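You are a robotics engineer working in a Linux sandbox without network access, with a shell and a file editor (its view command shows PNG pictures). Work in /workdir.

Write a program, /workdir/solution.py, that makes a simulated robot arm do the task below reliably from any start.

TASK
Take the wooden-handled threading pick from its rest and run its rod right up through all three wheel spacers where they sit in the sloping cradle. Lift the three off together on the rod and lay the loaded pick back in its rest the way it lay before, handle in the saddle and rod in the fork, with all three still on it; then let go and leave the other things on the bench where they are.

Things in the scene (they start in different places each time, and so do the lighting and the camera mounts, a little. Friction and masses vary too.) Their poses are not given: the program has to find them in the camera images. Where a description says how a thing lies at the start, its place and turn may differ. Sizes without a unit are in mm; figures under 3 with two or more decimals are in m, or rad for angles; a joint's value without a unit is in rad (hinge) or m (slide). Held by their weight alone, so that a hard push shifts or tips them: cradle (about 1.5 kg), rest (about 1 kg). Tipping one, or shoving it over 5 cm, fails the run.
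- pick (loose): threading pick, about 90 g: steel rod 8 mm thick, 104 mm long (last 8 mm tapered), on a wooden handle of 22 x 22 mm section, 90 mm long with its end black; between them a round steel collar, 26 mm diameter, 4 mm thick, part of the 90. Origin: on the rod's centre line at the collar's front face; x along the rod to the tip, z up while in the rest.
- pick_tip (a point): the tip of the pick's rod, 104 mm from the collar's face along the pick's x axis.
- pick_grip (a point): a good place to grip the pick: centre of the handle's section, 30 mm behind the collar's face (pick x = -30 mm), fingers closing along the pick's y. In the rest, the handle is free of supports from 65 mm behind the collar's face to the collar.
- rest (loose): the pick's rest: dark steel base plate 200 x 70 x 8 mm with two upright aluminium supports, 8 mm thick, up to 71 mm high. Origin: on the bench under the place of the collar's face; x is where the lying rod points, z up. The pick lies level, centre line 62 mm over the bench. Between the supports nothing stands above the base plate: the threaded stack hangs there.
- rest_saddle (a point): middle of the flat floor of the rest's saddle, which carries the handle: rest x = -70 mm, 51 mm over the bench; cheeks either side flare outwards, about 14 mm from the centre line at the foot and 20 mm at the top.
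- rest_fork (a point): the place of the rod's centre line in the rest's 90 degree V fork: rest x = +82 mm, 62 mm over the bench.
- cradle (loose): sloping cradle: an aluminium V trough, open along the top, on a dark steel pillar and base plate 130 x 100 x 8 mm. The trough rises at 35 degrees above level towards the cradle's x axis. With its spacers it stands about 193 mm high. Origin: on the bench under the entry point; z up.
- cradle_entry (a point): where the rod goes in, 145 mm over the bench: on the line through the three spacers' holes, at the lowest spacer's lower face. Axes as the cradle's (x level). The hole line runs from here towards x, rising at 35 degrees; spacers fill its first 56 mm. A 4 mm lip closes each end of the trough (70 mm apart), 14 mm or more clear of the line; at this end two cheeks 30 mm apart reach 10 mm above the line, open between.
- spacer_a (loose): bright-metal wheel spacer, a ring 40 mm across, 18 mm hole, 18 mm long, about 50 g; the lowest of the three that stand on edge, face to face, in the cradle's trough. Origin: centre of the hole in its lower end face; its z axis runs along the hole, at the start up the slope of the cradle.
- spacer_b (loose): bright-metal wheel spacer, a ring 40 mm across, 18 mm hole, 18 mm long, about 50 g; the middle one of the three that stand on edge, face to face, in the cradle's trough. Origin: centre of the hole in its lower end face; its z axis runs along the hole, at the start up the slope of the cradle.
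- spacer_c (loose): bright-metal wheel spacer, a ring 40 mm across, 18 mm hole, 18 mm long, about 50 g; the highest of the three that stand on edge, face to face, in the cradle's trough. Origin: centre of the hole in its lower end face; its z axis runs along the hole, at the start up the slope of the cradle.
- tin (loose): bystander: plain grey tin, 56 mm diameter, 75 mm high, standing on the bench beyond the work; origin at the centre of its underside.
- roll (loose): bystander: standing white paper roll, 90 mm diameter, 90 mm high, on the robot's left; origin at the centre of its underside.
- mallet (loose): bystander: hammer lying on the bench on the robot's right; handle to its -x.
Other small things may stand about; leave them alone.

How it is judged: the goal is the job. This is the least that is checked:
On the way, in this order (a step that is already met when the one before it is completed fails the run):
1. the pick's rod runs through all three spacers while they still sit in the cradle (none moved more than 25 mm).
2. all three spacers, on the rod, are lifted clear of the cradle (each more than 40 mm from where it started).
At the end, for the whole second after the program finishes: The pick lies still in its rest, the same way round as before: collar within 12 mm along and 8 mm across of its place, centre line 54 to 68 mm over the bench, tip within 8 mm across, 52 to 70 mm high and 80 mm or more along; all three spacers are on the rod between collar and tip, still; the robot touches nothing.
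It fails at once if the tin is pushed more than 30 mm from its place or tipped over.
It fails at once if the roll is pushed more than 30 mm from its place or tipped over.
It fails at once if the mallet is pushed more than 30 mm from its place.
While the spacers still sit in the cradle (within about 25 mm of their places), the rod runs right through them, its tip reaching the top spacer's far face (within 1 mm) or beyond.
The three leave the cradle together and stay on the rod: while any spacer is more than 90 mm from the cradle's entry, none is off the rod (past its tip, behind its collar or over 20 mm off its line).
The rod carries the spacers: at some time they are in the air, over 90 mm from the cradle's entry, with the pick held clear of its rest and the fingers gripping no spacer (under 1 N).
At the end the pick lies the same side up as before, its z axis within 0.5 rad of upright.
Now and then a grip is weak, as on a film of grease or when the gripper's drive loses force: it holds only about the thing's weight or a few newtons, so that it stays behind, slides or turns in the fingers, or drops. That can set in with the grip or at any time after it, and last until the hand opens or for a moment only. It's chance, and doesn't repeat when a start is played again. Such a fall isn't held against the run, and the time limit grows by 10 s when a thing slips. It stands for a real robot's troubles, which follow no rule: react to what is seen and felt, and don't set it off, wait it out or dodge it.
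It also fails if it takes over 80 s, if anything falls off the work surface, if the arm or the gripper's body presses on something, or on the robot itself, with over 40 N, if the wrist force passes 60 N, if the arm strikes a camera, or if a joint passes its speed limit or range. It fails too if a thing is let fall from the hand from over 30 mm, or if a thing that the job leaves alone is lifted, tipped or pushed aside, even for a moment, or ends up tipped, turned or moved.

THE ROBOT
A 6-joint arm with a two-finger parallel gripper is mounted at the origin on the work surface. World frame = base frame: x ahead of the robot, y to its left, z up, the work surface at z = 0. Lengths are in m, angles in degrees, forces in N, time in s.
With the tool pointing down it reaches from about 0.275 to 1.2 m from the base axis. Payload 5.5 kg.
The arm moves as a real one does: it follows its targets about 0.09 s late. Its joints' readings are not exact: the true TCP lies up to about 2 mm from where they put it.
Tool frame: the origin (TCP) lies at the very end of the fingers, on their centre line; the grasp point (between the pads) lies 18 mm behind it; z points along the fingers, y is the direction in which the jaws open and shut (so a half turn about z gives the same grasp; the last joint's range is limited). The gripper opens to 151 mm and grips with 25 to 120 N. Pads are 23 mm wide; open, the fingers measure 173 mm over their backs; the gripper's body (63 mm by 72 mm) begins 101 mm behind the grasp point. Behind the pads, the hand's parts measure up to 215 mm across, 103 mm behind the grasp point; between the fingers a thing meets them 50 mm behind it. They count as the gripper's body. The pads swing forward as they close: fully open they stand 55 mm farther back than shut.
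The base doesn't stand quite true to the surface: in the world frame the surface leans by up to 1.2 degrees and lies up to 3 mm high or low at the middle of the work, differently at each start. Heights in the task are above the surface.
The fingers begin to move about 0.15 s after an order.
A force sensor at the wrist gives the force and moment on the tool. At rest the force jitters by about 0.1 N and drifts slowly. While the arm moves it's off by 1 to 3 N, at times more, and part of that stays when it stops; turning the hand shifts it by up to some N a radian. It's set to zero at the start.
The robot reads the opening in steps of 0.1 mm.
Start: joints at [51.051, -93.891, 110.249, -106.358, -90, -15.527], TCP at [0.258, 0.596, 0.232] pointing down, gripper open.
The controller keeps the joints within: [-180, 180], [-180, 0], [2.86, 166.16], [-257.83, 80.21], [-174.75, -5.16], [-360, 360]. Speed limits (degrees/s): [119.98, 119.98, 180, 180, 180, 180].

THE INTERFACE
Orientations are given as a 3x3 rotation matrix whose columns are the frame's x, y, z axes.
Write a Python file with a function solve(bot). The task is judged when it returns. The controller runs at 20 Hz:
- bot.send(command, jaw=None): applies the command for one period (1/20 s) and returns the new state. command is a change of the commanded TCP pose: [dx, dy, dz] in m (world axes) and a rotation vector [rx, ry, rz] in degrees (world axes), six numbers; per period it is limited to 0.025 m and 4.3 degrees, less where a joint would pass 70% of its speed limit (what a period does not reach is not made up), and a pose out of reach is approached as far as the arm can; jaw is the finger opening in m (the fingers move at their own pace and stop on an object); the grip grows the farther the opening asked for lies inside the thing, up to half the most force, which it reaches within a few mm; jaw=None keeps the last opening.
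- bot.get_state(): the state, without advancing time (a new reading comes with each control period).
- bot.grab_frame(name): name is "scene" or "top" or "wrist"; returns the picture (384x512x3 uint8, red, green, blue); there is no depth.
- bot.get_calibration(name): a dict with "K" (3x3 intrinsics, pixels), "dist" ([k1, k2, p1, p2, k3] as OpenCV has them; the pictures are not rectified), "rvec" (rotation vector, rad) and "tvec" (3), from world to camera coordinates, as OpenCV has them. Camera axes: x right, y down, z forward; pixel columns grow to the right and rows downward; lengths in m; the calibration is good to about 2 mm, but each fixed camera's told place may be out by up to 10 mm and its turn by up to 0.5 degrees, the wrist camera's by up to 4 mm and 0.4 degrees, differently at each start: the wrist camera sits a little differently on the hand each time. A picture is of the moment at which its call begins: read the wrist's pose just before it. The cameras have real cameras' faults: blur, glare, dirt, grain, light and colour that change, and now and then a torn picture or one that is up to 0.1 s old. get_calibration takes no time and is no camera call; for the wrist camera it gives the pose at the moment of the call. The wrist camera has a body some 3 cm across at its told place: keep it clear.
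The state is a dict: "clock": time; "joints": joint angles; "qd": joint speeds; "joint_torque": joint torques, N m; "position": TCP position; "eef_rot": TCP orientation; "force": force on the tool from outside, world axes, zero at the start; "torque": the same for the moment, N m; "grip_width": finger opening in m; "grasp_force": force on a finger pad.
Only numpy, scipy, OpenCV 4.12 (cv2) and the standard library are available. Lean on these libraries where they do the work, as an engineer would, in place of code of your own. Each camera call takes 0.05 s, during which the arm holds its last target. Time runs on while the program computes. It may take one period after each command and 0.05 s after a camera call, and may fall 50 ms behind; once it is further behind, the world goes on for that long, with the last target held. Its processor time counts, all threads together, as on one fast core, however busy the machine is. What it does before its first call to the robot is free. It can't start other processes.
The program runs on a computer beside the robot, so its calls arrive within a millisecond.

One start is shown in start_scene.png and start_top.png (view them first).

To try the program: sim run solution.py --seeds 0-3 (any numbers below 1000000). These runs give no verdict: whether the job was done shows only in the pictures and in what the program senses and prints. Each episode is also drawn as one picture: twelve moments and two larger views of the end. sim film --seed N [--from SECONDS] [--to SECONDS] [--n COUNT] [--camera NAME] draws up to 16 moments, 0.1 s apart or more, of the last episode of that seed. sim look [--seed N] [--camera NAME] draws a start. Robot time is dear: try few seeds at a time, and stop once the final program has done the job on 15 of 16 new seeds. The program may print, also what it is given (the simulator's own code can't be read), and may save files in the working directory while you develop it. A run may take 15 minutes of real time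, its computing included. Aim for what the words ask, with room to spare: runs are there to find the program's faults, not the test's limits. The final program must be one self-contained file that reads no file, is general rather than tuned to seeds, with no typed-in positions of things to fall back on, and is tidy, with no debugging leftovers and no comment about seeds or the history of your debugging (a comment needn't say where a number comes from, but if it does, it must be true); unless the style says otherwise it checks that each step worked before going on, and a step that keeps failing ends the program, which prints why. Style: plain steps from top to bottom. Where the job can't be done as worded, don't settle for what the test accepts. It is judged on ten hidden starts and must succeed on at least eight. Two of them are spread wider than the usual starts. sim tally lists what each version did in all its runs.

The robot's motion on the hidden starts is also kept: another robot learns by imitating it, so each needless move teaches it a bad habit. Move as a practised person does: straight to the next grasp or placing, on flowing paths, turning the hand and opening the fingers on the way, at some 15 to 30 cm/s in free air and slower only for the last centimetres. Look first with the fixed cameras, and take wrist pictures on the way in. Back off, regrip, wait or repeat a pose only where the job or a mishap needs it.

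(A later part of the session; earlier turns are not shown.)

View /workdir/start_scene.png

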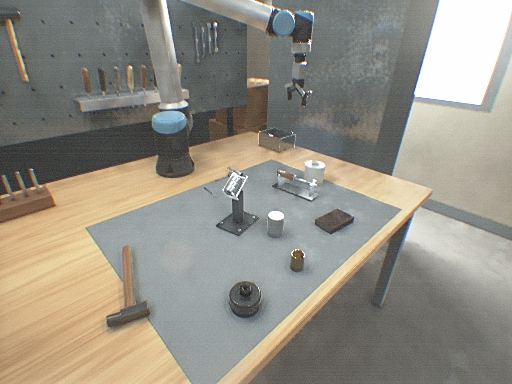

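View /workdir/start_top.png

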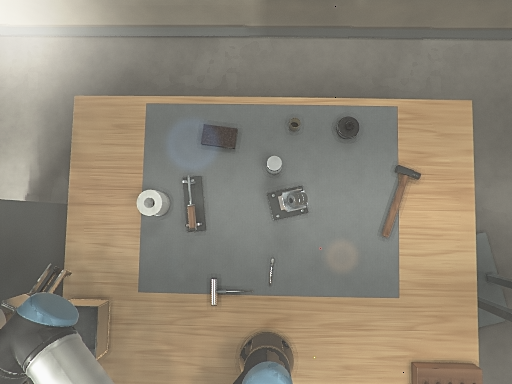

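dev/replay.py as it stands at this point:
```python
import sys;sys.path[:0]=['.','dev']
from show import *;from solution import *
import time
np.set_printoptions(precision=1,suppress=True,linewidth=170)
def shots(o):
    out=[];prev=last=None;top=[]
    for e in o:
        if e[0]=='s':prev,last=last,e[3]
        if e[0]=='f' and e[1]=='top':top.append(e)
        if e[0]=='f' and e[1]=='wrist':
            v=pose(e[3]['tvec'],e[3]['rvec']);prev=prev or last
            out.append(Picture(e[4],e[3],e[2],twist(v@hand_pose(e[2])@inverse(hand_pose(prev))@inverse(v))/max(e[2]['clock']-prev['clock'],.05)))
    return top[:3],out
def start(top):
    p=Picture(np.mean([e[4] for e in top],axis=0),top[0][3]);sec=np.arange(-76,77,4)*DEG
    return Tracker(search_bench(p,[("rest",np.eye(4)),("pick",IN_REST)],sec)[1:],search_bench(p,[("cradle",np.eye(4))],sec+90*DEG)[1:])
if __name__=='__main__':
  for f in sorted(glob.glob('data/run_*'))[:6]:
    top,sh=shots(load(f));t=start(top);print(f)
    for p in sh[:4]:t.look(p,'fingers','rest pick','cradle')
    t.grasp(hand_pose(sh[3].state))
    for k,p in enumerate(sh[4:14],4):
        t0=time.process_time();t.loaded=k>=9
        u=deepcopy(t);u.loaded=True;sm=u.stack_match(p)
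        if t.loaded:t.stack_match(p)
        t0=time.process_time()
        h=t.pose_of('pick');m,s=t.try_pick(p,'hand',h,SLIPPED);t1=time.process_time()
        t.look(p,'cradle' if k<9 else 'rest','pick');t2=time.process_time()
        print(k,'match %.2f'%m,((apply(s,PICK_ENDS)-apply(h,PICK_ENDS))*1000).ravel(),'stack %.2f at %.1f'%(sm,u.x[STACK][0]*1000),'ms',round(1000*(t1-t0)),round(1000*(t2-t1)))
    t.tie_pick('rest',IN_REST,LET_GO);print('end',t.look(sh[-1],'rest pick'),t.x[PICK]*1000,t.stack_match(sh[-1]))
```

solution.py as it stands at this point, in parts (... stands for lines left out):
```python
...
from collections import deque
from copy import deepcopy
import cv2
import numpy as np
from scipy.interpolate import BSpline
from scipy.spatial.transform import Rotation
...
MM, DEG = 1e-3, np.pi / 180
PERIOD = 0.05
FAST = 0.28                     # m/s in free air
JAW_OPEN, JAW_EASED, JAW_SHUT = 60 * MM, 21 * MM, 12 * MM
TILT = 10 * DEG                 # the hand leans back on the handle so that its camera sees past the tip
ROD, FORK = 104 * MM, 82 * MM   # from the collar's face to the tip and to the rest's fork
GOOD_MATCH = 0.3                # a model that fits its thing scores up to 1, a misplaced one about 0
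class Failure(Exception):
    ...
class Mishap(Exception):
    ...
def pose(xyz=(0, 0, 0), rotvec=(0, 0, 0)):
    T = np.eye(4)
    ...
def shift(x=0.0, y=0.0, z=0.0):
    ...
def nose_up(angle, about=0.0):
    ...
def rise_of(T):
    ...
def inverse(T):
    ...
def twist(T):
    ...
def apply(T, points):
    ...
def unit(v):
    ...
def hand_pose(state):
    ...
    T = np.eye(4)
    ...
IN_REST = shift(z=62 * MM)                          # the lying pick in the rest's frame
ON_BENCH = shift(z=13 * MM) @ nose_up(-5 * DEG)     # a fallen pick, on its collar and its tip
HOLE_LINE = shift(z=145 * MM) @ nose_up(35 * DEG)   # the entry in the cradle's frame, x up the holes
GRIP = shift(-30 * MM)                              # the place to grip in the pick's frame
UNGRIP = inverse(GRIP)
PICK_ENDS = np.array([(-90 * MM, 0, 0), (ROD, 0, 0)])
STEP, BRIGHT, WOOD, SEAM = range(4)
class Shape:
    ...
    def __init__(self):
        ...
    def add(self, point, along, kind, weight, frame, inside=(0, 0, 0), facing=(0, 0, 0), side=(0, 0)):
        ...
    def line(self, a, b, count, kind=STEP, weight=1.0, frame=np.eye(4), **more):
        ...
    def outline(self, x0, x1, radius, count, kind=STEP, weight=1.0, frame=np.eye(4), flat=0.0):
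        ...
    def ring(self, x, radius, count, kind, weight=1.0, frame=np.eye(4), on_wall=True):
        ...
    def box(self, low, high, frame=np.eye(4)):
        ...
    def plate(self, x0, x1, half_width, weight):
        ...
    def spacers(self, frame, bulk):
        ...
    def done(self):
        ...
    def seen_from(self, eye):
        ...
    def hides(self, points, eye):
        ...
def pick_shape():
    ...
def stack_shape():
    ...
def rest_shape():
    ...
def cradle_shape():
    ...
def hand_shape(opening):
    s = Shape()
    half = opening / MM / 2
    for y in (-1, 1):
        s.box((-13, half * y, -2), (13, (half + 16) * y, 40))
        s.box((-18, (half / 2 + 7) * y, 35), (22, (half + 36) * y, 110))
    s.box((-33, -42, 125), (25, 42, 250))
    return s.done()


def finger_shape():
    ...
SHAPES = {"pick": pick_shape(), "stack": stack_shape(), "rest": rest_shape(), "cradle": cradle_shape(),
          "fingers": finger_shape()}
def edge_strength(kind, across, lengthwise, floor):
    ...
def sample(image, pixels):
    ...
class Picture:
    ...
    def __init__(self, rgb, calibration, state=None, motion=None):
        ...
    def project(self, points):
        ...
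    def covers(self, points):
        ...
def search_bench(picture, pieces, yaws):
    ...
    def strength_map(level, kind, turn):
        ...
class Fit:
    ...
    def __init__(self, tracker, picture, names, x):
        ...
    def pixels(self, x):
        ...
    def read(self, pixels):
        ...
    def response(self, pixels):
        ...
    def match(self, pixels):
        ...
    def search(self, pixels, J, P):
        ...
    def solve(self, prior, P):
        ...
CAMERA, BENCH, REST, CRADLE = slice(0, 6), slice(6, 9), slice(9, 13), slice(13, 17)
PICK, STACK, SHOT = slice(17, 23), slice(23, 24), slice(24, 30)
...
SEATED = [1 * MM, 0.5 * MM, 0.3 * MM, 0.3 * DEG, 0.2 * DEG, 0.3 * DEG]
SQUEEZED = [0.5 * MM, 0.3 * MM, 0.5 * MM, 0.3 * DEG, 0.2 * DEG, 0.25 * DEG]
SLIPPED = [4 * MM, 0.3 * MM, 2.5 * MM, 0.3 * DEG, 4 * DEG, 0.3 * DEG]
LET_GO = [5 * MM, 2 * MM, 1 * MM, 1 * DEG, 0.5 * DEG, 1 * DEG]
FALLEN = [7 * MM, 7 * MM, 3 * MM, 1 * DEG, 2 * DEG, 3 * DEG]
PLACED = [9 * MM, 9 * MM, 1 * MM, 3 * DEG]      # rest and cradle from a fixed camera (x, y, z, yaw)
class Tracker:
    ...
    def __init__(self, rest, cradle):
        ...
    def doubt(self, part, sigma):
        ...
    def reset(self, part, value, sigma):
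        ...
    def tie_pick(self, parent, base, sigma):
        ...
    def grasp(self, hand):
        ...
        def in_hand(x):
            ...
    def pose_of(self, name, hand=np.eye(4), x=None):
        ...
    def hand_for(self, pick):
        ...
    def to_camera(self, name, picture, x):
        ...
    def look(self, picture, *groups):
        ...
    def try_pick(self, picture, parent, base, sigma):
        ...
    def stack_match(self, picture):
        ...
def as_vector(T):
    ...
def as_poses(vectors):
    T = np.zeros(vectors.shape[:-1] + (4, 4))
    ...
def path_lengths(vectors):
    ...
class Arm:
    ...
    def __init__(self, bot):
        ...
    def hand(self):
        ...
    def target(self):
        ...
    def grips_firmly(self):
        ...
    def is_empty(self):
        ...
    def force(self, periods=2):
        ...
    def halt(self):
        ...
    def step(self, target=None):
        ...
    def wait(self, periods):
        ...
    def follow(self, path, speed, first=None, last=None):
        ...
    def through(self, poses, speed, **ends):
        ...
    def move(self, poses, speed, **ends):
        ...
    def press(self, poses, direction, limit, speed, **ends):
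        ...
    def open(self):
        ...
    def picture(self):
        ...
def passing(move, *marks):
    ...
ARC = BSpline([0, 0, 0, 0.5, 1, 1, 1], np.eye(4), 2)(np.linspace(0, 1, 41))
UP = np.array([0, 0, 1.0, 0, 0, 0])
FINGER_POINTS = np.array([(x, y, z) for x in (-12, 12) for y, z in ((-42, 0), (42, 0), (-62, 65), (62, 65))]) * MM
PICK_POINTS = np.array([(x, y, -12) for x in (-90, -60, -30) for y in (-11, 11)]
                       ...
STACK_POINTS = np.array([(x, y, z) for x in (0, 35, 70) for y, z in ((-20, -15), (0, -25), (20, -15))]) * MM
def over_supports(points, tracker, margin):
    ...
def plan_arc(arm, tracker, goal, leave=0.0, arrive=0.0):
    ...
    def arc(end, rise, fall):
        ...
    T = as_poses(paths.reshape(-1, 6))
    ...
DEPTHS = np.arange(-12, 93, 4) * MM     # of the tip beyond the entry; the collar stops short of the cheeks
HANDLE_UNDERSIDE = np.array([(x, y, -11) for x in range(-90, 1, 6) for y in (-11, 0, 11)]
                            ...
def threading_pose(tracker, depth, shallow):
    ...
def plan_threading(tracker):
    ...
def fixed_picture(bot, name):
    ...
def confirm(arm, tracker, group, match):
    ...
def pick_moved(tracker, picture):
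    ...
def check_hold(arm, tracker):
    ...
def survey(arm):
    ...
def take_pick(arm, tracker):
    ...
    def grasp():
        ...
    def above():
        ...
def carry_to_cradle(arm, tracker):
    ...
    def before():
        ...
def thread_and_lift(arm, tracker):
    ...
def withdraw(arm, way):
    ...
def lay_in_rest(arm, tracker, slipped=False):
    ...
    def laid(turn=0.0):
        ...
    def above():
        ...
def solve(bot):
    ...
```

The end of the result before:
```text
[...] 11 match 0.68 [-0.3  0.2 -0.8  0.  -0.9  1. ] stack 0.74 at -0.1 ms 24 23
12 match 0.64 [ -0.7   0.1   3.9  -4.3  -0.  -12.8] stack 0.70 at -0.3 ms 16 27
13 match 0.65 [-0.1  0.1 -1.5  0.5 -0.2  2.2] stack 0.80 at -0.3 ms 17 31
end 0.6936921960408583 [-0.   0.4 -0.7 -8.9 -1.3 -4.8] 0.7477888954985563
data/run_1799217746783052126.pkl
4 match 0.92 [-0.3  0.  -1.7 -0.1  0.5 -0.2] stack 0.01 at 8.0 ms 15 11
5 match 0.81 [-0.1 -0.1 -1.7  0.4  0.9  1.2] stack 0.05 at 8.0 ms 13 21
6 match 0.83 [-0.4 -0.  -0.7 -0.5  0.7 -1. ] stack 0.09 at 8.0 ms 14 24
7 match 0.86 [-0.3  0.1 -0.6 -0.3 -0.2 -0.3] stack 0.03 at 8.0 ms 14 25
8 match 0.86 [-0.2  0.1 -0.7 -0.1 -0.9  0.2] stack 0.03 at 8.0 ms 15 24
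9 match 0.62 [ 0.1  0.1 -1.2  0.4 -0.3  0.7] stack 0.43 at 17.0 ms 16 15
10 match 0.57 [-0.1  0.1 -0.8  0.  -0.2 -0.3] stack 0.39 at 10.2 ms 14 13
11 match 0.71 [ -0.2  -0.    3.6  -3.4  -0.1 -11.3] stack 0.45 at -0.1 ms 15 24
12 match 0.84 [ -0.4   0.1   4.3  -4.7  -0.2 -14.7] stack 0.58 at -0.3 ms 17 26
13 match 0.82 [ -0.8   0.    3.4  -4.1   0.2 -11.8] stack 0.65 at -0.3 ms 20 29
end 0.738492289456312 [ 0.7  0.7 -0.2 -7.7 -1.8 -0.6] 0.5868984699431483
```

```bash
cd /workdir; sed -i 's/s.box((-33, -42, 125), (25, 42, 250))/s.box((-33, -42, 137), (20, 42, 250))/' solution.py
cat > dev/resid.py <<'E'
import sys;sys.path[:0]=['.','dev']
from replay import *
for f in sorted(glob.glob('data/run_*'))[:6]:
    top,sh=shots(load(f));t=start(top);print(f)
    def rep(p,k):
        x=np.r_[t.x,np.zeros(6)];F=Fit(t,p,['pick'],x);off=np.arange(-3,3.1,.1)
        c,s=F.response(F.pixels(x)[:,None]+off[:,None]*F.normal[:,None]);pt=F.points['pick']*1000
        r=off[np.argmax(c,1)]*-np.sign(F.normal[:,1])
        print(k,[(n,int(m.sum()),round(float(np.median(r[m])),1)) for n,x0 in(('rear',-82),('front',-5),('collar',0),('tip',104)) for m in [abs(pt[:,0]-x0)<1.01] if m.any()])
    for p in sh[:4]:t.look(p,'fingers','rest pick','cradle')
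    rep(sh[3],3)
    t.grasp(hand_pose(sh[3].state))
    for k,p in enumerate(sh[4:9],4):
        t.look(p,'cradle','pick');rep(p,k)
E
python3 dev/resid.py;  python3 dev/replay.py
```

```text
data/run_1799217361951316172.pkl
3 [('rear', 4, 0.9), ('front', 4, -1.2), ('collar', 6, -0.7), ('tip', 2, -0.3)]
4 [('rear', 4, 1.8), ('front', 4, -0.1), ('collar', 6, -0.5), ('tip', 2, -1.0)]
5 [('rear', 4, 1.6), ('front', 4, -0.5), ('collar', 6, -0.6), ('tip', 2, -1.9)]
6 [('rear', 4, 1.5), ('front', 4, -0.6), ('collar', 6, 0.8), ('tip', 2, -1.8)]
7 [('rear', 4, 1.4), ('front', 4, -0.5), ('collar', 6, 1.1), ('tip', 2, -1.7)]
8 [('rear', 4, 1.3), ('front', 4, -0.5), ('collar', 6, 1.2), ('tip', 2, -1.7)]
data/run_1799217362196259479.pkl
3 [('rear', 4, -0.4), ('front', 4, -0.8), ('collar', 6, 2.4), ('tip', 2, 0.8)]
4 [('rear', 4, 0.3), ('front', 4, -0.2), ('collar', 6, 3.0), ('tip', 2, 2.1)]
5 [('rear', 4, 0.2), ('front', 4, -0.2), ('collar', 6, 3.0), ('tip', 2, 1.1)]
6 [('rear', 4, 0.2), ('front', 4, -0.2), ('collar', 6, 0.3), ('tip', 2, 2.6)]
7 [('rear', 4, 0.9), ('front', 4, -0.2), ('collar', 6, 0.4), ('tip', 2, 1.2)]
8 [('rear', 4, 0.1), ('front', 4, -0.2), ('collar', 6, 0.6), ('tip', 2, 1.8)]
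data/run_1799217566945045322.pkl
3 [('rear', 4, 1.1), ('front', 4, -0.4), ('collar', 6, -0.6), ('tip', 2, 2.3)]
4 [('rear', 4, 1.2), ('front', 4, -0.0), ('collar', 6, -0.7), ('tip', 2, 1.7)]
5 [('rear', 4, 1.1), ('front', 4, -0.4), ('collar', 6, 1.5), ('tip', 2, 0.3)]
6 [('rear', 4, 1.1), ('front', 4, -0.8), ('collar', 6, 2.9), ('tip', 2, 0.9)]
7 [('rear', 4, 1.0), ('front', 4, -0.8), ('collar', 6, 0.2), ('tip', 2, 1.5)]
8 [('rear', 4, 0.9), ('front', 4, -0.4), ('collar', 6, -0.6), ('tip', 2, 2.0)]
data/run_1799217626183694726.pkl
3 [('rear', 4, 0.7), ('front', 4, -0.3), ('collar', 6, -0.4), ('tip', 2, 1.9)]
4 [('rear', 4, 0.3), ('front', 4, -0.6), ('collar', 6, -0.7), ('tip', 2, 1.6)]
5 [('rear', 4, 0.3), ('front', 4, -0.4), ('collar', 6, -0.7), ('tip', 2, 1.7)]
6 [('rear', 4, 0.2), ('front', 4, -0.4), ('collar', 6, -0.7), ('tip', 2, 2.2)]
7 [('rear', 4, 0.2), ('front', 4, -0.4), ('collar', 6, 1.0), ('tip', 2, 1.7)]
8 [('rear', 4, 0.1), ('front', 4, -0.4), ('collar', 6, 1.0), ('tip', 2, 1.8)]
data/run_1799217678368626706.pkl
3 [('rear', 4, 0.5), ('front', 4, -0.3), ('collar', 6, -0.9), ('tip', 2, 0.7)]
4 [('rear', 4, 0.8), ('front', 4, -0.2), ('collar', 6, -0.1), ('tip', 2, -0.4)]
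5 [('rear', 4, 0.7), ('front', 4, -0.2), ('collar', 6, -0.5), ('tip', 2, 0.4)]
6 [('rear', 4, 0.7), ('front', 4, -0.2), ('collar', 6, -0.0), ('tip', 2, 0.4)]
7 [('rear', 4, 1.1), ('front', 4, -0.2), ('collar', 6, 0.8), ('tip', 2, 0.3)]
8 [('rear', 4, 1.0), ('front', 4, -1.0), ('collar', 6, 0.9), ('tip', 2, 0.8)]
data/run_1799217746783052126.pkl
3 [('rear', 4, 0.6), ('front', 4, -0.3), ('collar', 6, -1.0), ('tip', 2, -0.2)]
4 [('rear', 4, 0.8), ('front', 4, 0.1), ('collar', 6, -0.8), ('tip', 2, -0.0)]
5 [('rear', 4, 0.6), ('front', 4, -0.4), ('collar', 6, 0.0), ('tip', 2, 0.5)]
6 [('rear', 4, 0.5), ('front', 4, -0.5), ('collar', 6, -1.0), ('tip', 2, 0.9)]
7 [('rear', 4, 0.4), ('front', 4, -0.5), ('collar', 6, -1.0), ('tip', 2, -0.0)]
8 [('rear', 4, 0.3), ('front', 4, -0.2), ('collar', 6, -0.9), ('tip', 2, -0.0)]
data/run_1799217361951316172.pkl
4 match 0.77 [-1.  -0.1 -3.5 -0.4  0.4  0.2] stack 0.05 at 8.0 ms 16 27
5 match 0.66 [-1.  -0.1 -3.3 -0.3 -0.3  0.5] stack 0.01 at 8.0 ms 17 35
6 match 0.70 [-1.  -0.2 -3.5 -0.5  0.4 -0.2] stack 0.03 at 8.0 ms 17 25
7 match 0.85 [-0.9 -0.1 -3.3 -0.3  0.4  0.1] stack 0.08 at 8.0 ms 26 27
8 match 0.86 [-0.8 -0.1 -3.1 -0.3  0.2  0.2] stack 0.03 at 8.0 ms 16 26
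9 match 0.69 [-0.6 -0.2 -2.5 -0.2 -0.   0. ] stack 0.74 at 17.1 ms 17 14
10 match 0.72 [-0.9 -0.3 -2.8 -0.3  0.5  0.4] stack 0.61 at 9.7 ms 15 13
11 match 0.63 [-0.2  0.  -2.1  0.5 -0.2  2.3] stack 0.42 at 0.3 ms 16 25
12 match 0.74 [-0.  -0.  -1.5  0.4  0.2  1. ] stack 0.41 at 0.2 ms 15 27
13 match 0.75 [-0.7  0.  -2.  -0.5 -0.1 -1.2] stack 0.57 at 0.1 ms 17 23
end 0.6827106352405734 [  0.4  -0.2  -0.3  -0.5  -1.  -14.3] 0.6759938279409772
data/run_1799217362196259479.pkl
4 match 0.61 [-0.8 -0.  -1.5 -0.7  0.7 -1.3] stack 0.06 at 8.0 ms 18 15
5 match 0.60 [-0.4 -0.1 -0.7 -0.6  0.7 -2.1] stack 0.22 at 8.0 ms 16 43
6 match 0.70 [-0.1  0.  -0.6  0.1  0.3  0.7] stack -0.01 at 8.0 ms 17 31
7 match 0.80 [ 0.1 -0.1 -1.4  0.7  0.7  2.4] stack -0.01 at 8.0 ms 25 32
8 match 0.81 [ 0.4 -0.  -0.3  1.   0.7  3.1] stack 0.09 at 8.0 ms 18 30
9 match 0.78 [ 0.4 -0.1 -0.1  1.   0.6  3.6] stack 0.18 at 8.0 ms 15 25
10 match 0.73 [ 0.4 -0.1  0.1  0.7  0.7  1.9] stack 0.41 at 7.9 ms 16 28
11 match 0.52 [-0.1 -0.3  1.1 -0.5  0.2 -1.3] stack 0.35 at -0.1 ms 17 29
12 match 0.60 [-0.1 -0.2 -0.  -0.1  0.3  0.2] stack 0.55 at 0.1 ms 16 22
13 match 0.71 [ 0.2 -0.  -0.2  0.8  0.2  3.4] stack 0.59 at -0.0 ms 15 20
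end 0.6802927697088429 [ 1.5 -0.1  0.   3.4 -2.  -5.4] 0.5778256168678954
data/run_1799217566945045322.pkl
4 match 0.86 [ 0.2 -0.2 -3.2  1.2  1.2  3.4] stack 0.05 at 8.0 ms 17 28
5 match 0.70 [-0.4  0.  -2.   0.1 -0.2  1.3] stack 0.07 at 8.0 ms 15 25
6 match 0.68 [-0.5  0.  -2.8  0.4 -0.2  2.8] stack 0.08 at 8.0 ms 22 29
7 match 0.70 [-0.4 -0.  -2.6  0.5 -0.3  3.5] stack 0.05 at 8.0 ms 15 24
8 match 0.78 [-2.  -0.3 -2.7 -3.4  1.  -9.9] stack 0.08 at 8.0 ms 15 24
9 match 0.55 [-1.3 -0.1 -2.1 -1.7  0.3 -4.4] stack 0.18 at 8.0 ms 15 16
10 match 0.54 [-0.5 -0.1 -1.6 -0.1  0.   0.3] stack 0.39 at 9.2 ms 15 12
11 match 0.65 [ 0.6 -0.2 -0.4  1.1  0.2  3. ] stack 0.48 at 0.2 ms 13 13
12 match 0.66 [ 0.5 -0.1 -0.5  1.   0.3  2.7] stack 0.59 at 0.1 ms 16 21
13 match 0.77 [ 0.8  0.1 -0.5  1.8 -0.1  5.9] stack 0.73 at -0.1 ms 15 21
end 0.6430504540014503 [  0.3   1.3  -0.1  -7.9  -0.4 -24.1] 0.6520591046681384
data/run_1799217626183694726.pkl
4 match 0.84 [-0.1  0.2 -1.6  0.8 -0.2  3.8] stack 0.06 at 8.0 ms 20 27
5 match 0.80 [-0.2 -0.  -1.7  0.7  1.   3.9] stack -0.01 at 8.0 ms 16 28
6 match 0.80 [-0.4 -0.1 -1.2 -0.3  0.8 -0.3] stack -0.01 at 8.0 ms 19 31
7 match 0.77 [-0.  -0.  -0.7  0.3  0.3  1.6] stack 0.13 at 8.0 ms 16 26
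8 match 0.75 [ 0.1  0.1 -0.8  0.8 -0.2  3.9] stack 0.15 at 8.0 ms 15 23
9 match 0.55 [-0.4  0.1 -0.3 -0.6 -0.1 -1.8] stack 0.42 at 15.4 ms 16 13
10 match 0.52 [-0.   0.  -0.3 -0.1  0.  -0.4] stack 0.37 at 10.2 ms 18 15
11 match 0.70 [-0.7  0.  -0.4 -1.6  0.1 -5.4] stack 0.54 at 0.2 ms 15 22
12 match 0.77 [ 0.2  0.2 -0.5  0.9 -0.6  3.8] stack 0.54 at 0.1 ms 15 22
13 match 0.80 [-1.4  0.1 -0.5 -3.1 -0.2 -9.5] stack 0.51 at 0.0 ms 16 22
end 0.7201315787734178 [-0.5 -0.1 -0.1 -9.8 -2.2 -9.2] 0.49567073586133675
data/run_1799217678368626706.pkl
4 match 0.78 [-0.5  0.1 -2.2  0.2  0.7  1.9] stack 0.00 at 8.0 ms 16 22
5 match 0.77 [ 0.3  0.1 -1.5  1.4 -0.9  5.5] stack 0.03 at 8.0 ms 16 31
6 match 0.71 [-0.2 -0.1 -1.4  0.4  0.4  1.8] stack -0.01 at 8.0 ms 15 37
7 match 0.84 [-0.4  0.  -2.4  0.3 -0.2  2.1] stack 0.01 at 8.0 ms 15 26
8 match 0.83 [-0.5 -0.  -2.6  0.5 -0.2  3.7] stack 0.02 at 8.0 ms 17 23
9 match 0.72 [-0.1  0.  -1.8  0.6 -0.2  2.8] stack 0.69 at 16.1 ms 14 21
10 match 0.70 [-0.1  0.  -1.7  0.6 -0.2  2.6] stack 0.55 at 9.8 ms 17 21
11 match 0.68 [-0.5  0.3 -1.1 -0.1 -0.8  1.5] stack 0.73 at -0.0 ms 15 13
12 match 0.66 [-0.8  0.2 -1.3 -0.5 -0.3  0.4] stack 0.69 at -0.2 ms 16 24
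13 match 0.70 [ -1.8   0.1  -0.7  -4.2  -0.1 -12.5] stack 0.79 at -0.2 ms 16 30
end 0.6882971381548622 [-0.2  0.4 -0.6 -8.5 -1.1 -4.4] 0.748784962610048
data/run_1799217746783052126.pkl
4 match 0.92 [-0.6  0.1 -2.2 -0.1  0.5  0.5] stack 0.01 at 8.0 ms 16 13
5 match 0.82 [-0.2 -0.1 -2.   0.5  0.9  2.1] stack 0.05 at 8.0 ms 16 25
6 match 0.88 [-0.4 -0.1 -1.9  0.3  0.6  2.6] stack 0.11 at 8.0 ms 17 27
7 match 0.88 [-0.6  0.  -1.7 -0.2 -0.4  0.9] stack 0.10 at 8.0 ms 16 29
8 match 0.88 [-0.7  0.  -1.6 -0.2 -0.5  1.4] stack -0.02 at 8.0 ms 16 25
9 match 0.64 [ 0.   0.1 -0.8  0.4 -0.3  1.7] stack 0.39 at 16.2 ms 16 13
10 match 0.57 [-0.3  0.  -0.8 -0.2 -0.1 -0.2] stack 0.40 at 10.2 ms 14 13
11 match 0.73 [-0.8 -0.  -0.4 -2.  -0.1 -6.9] stack 0.46 at -0.2 ms 14 22
12 match 0.81 [ -1.5  -0.   -0.2  -4.1  -0.2 -13.2] stack 0.60 at -0.3 ms 14 22
13 match 0.82 [ -2.   -0.1  -1.4  -3.9   0.1 -11. ] stack 0.61 at -0.3 ms 13 21
end 0.7082586748383713 [ 0.1  1.  -0.  -7.3 -2.4 -0.7] 0.5808789604748397
```

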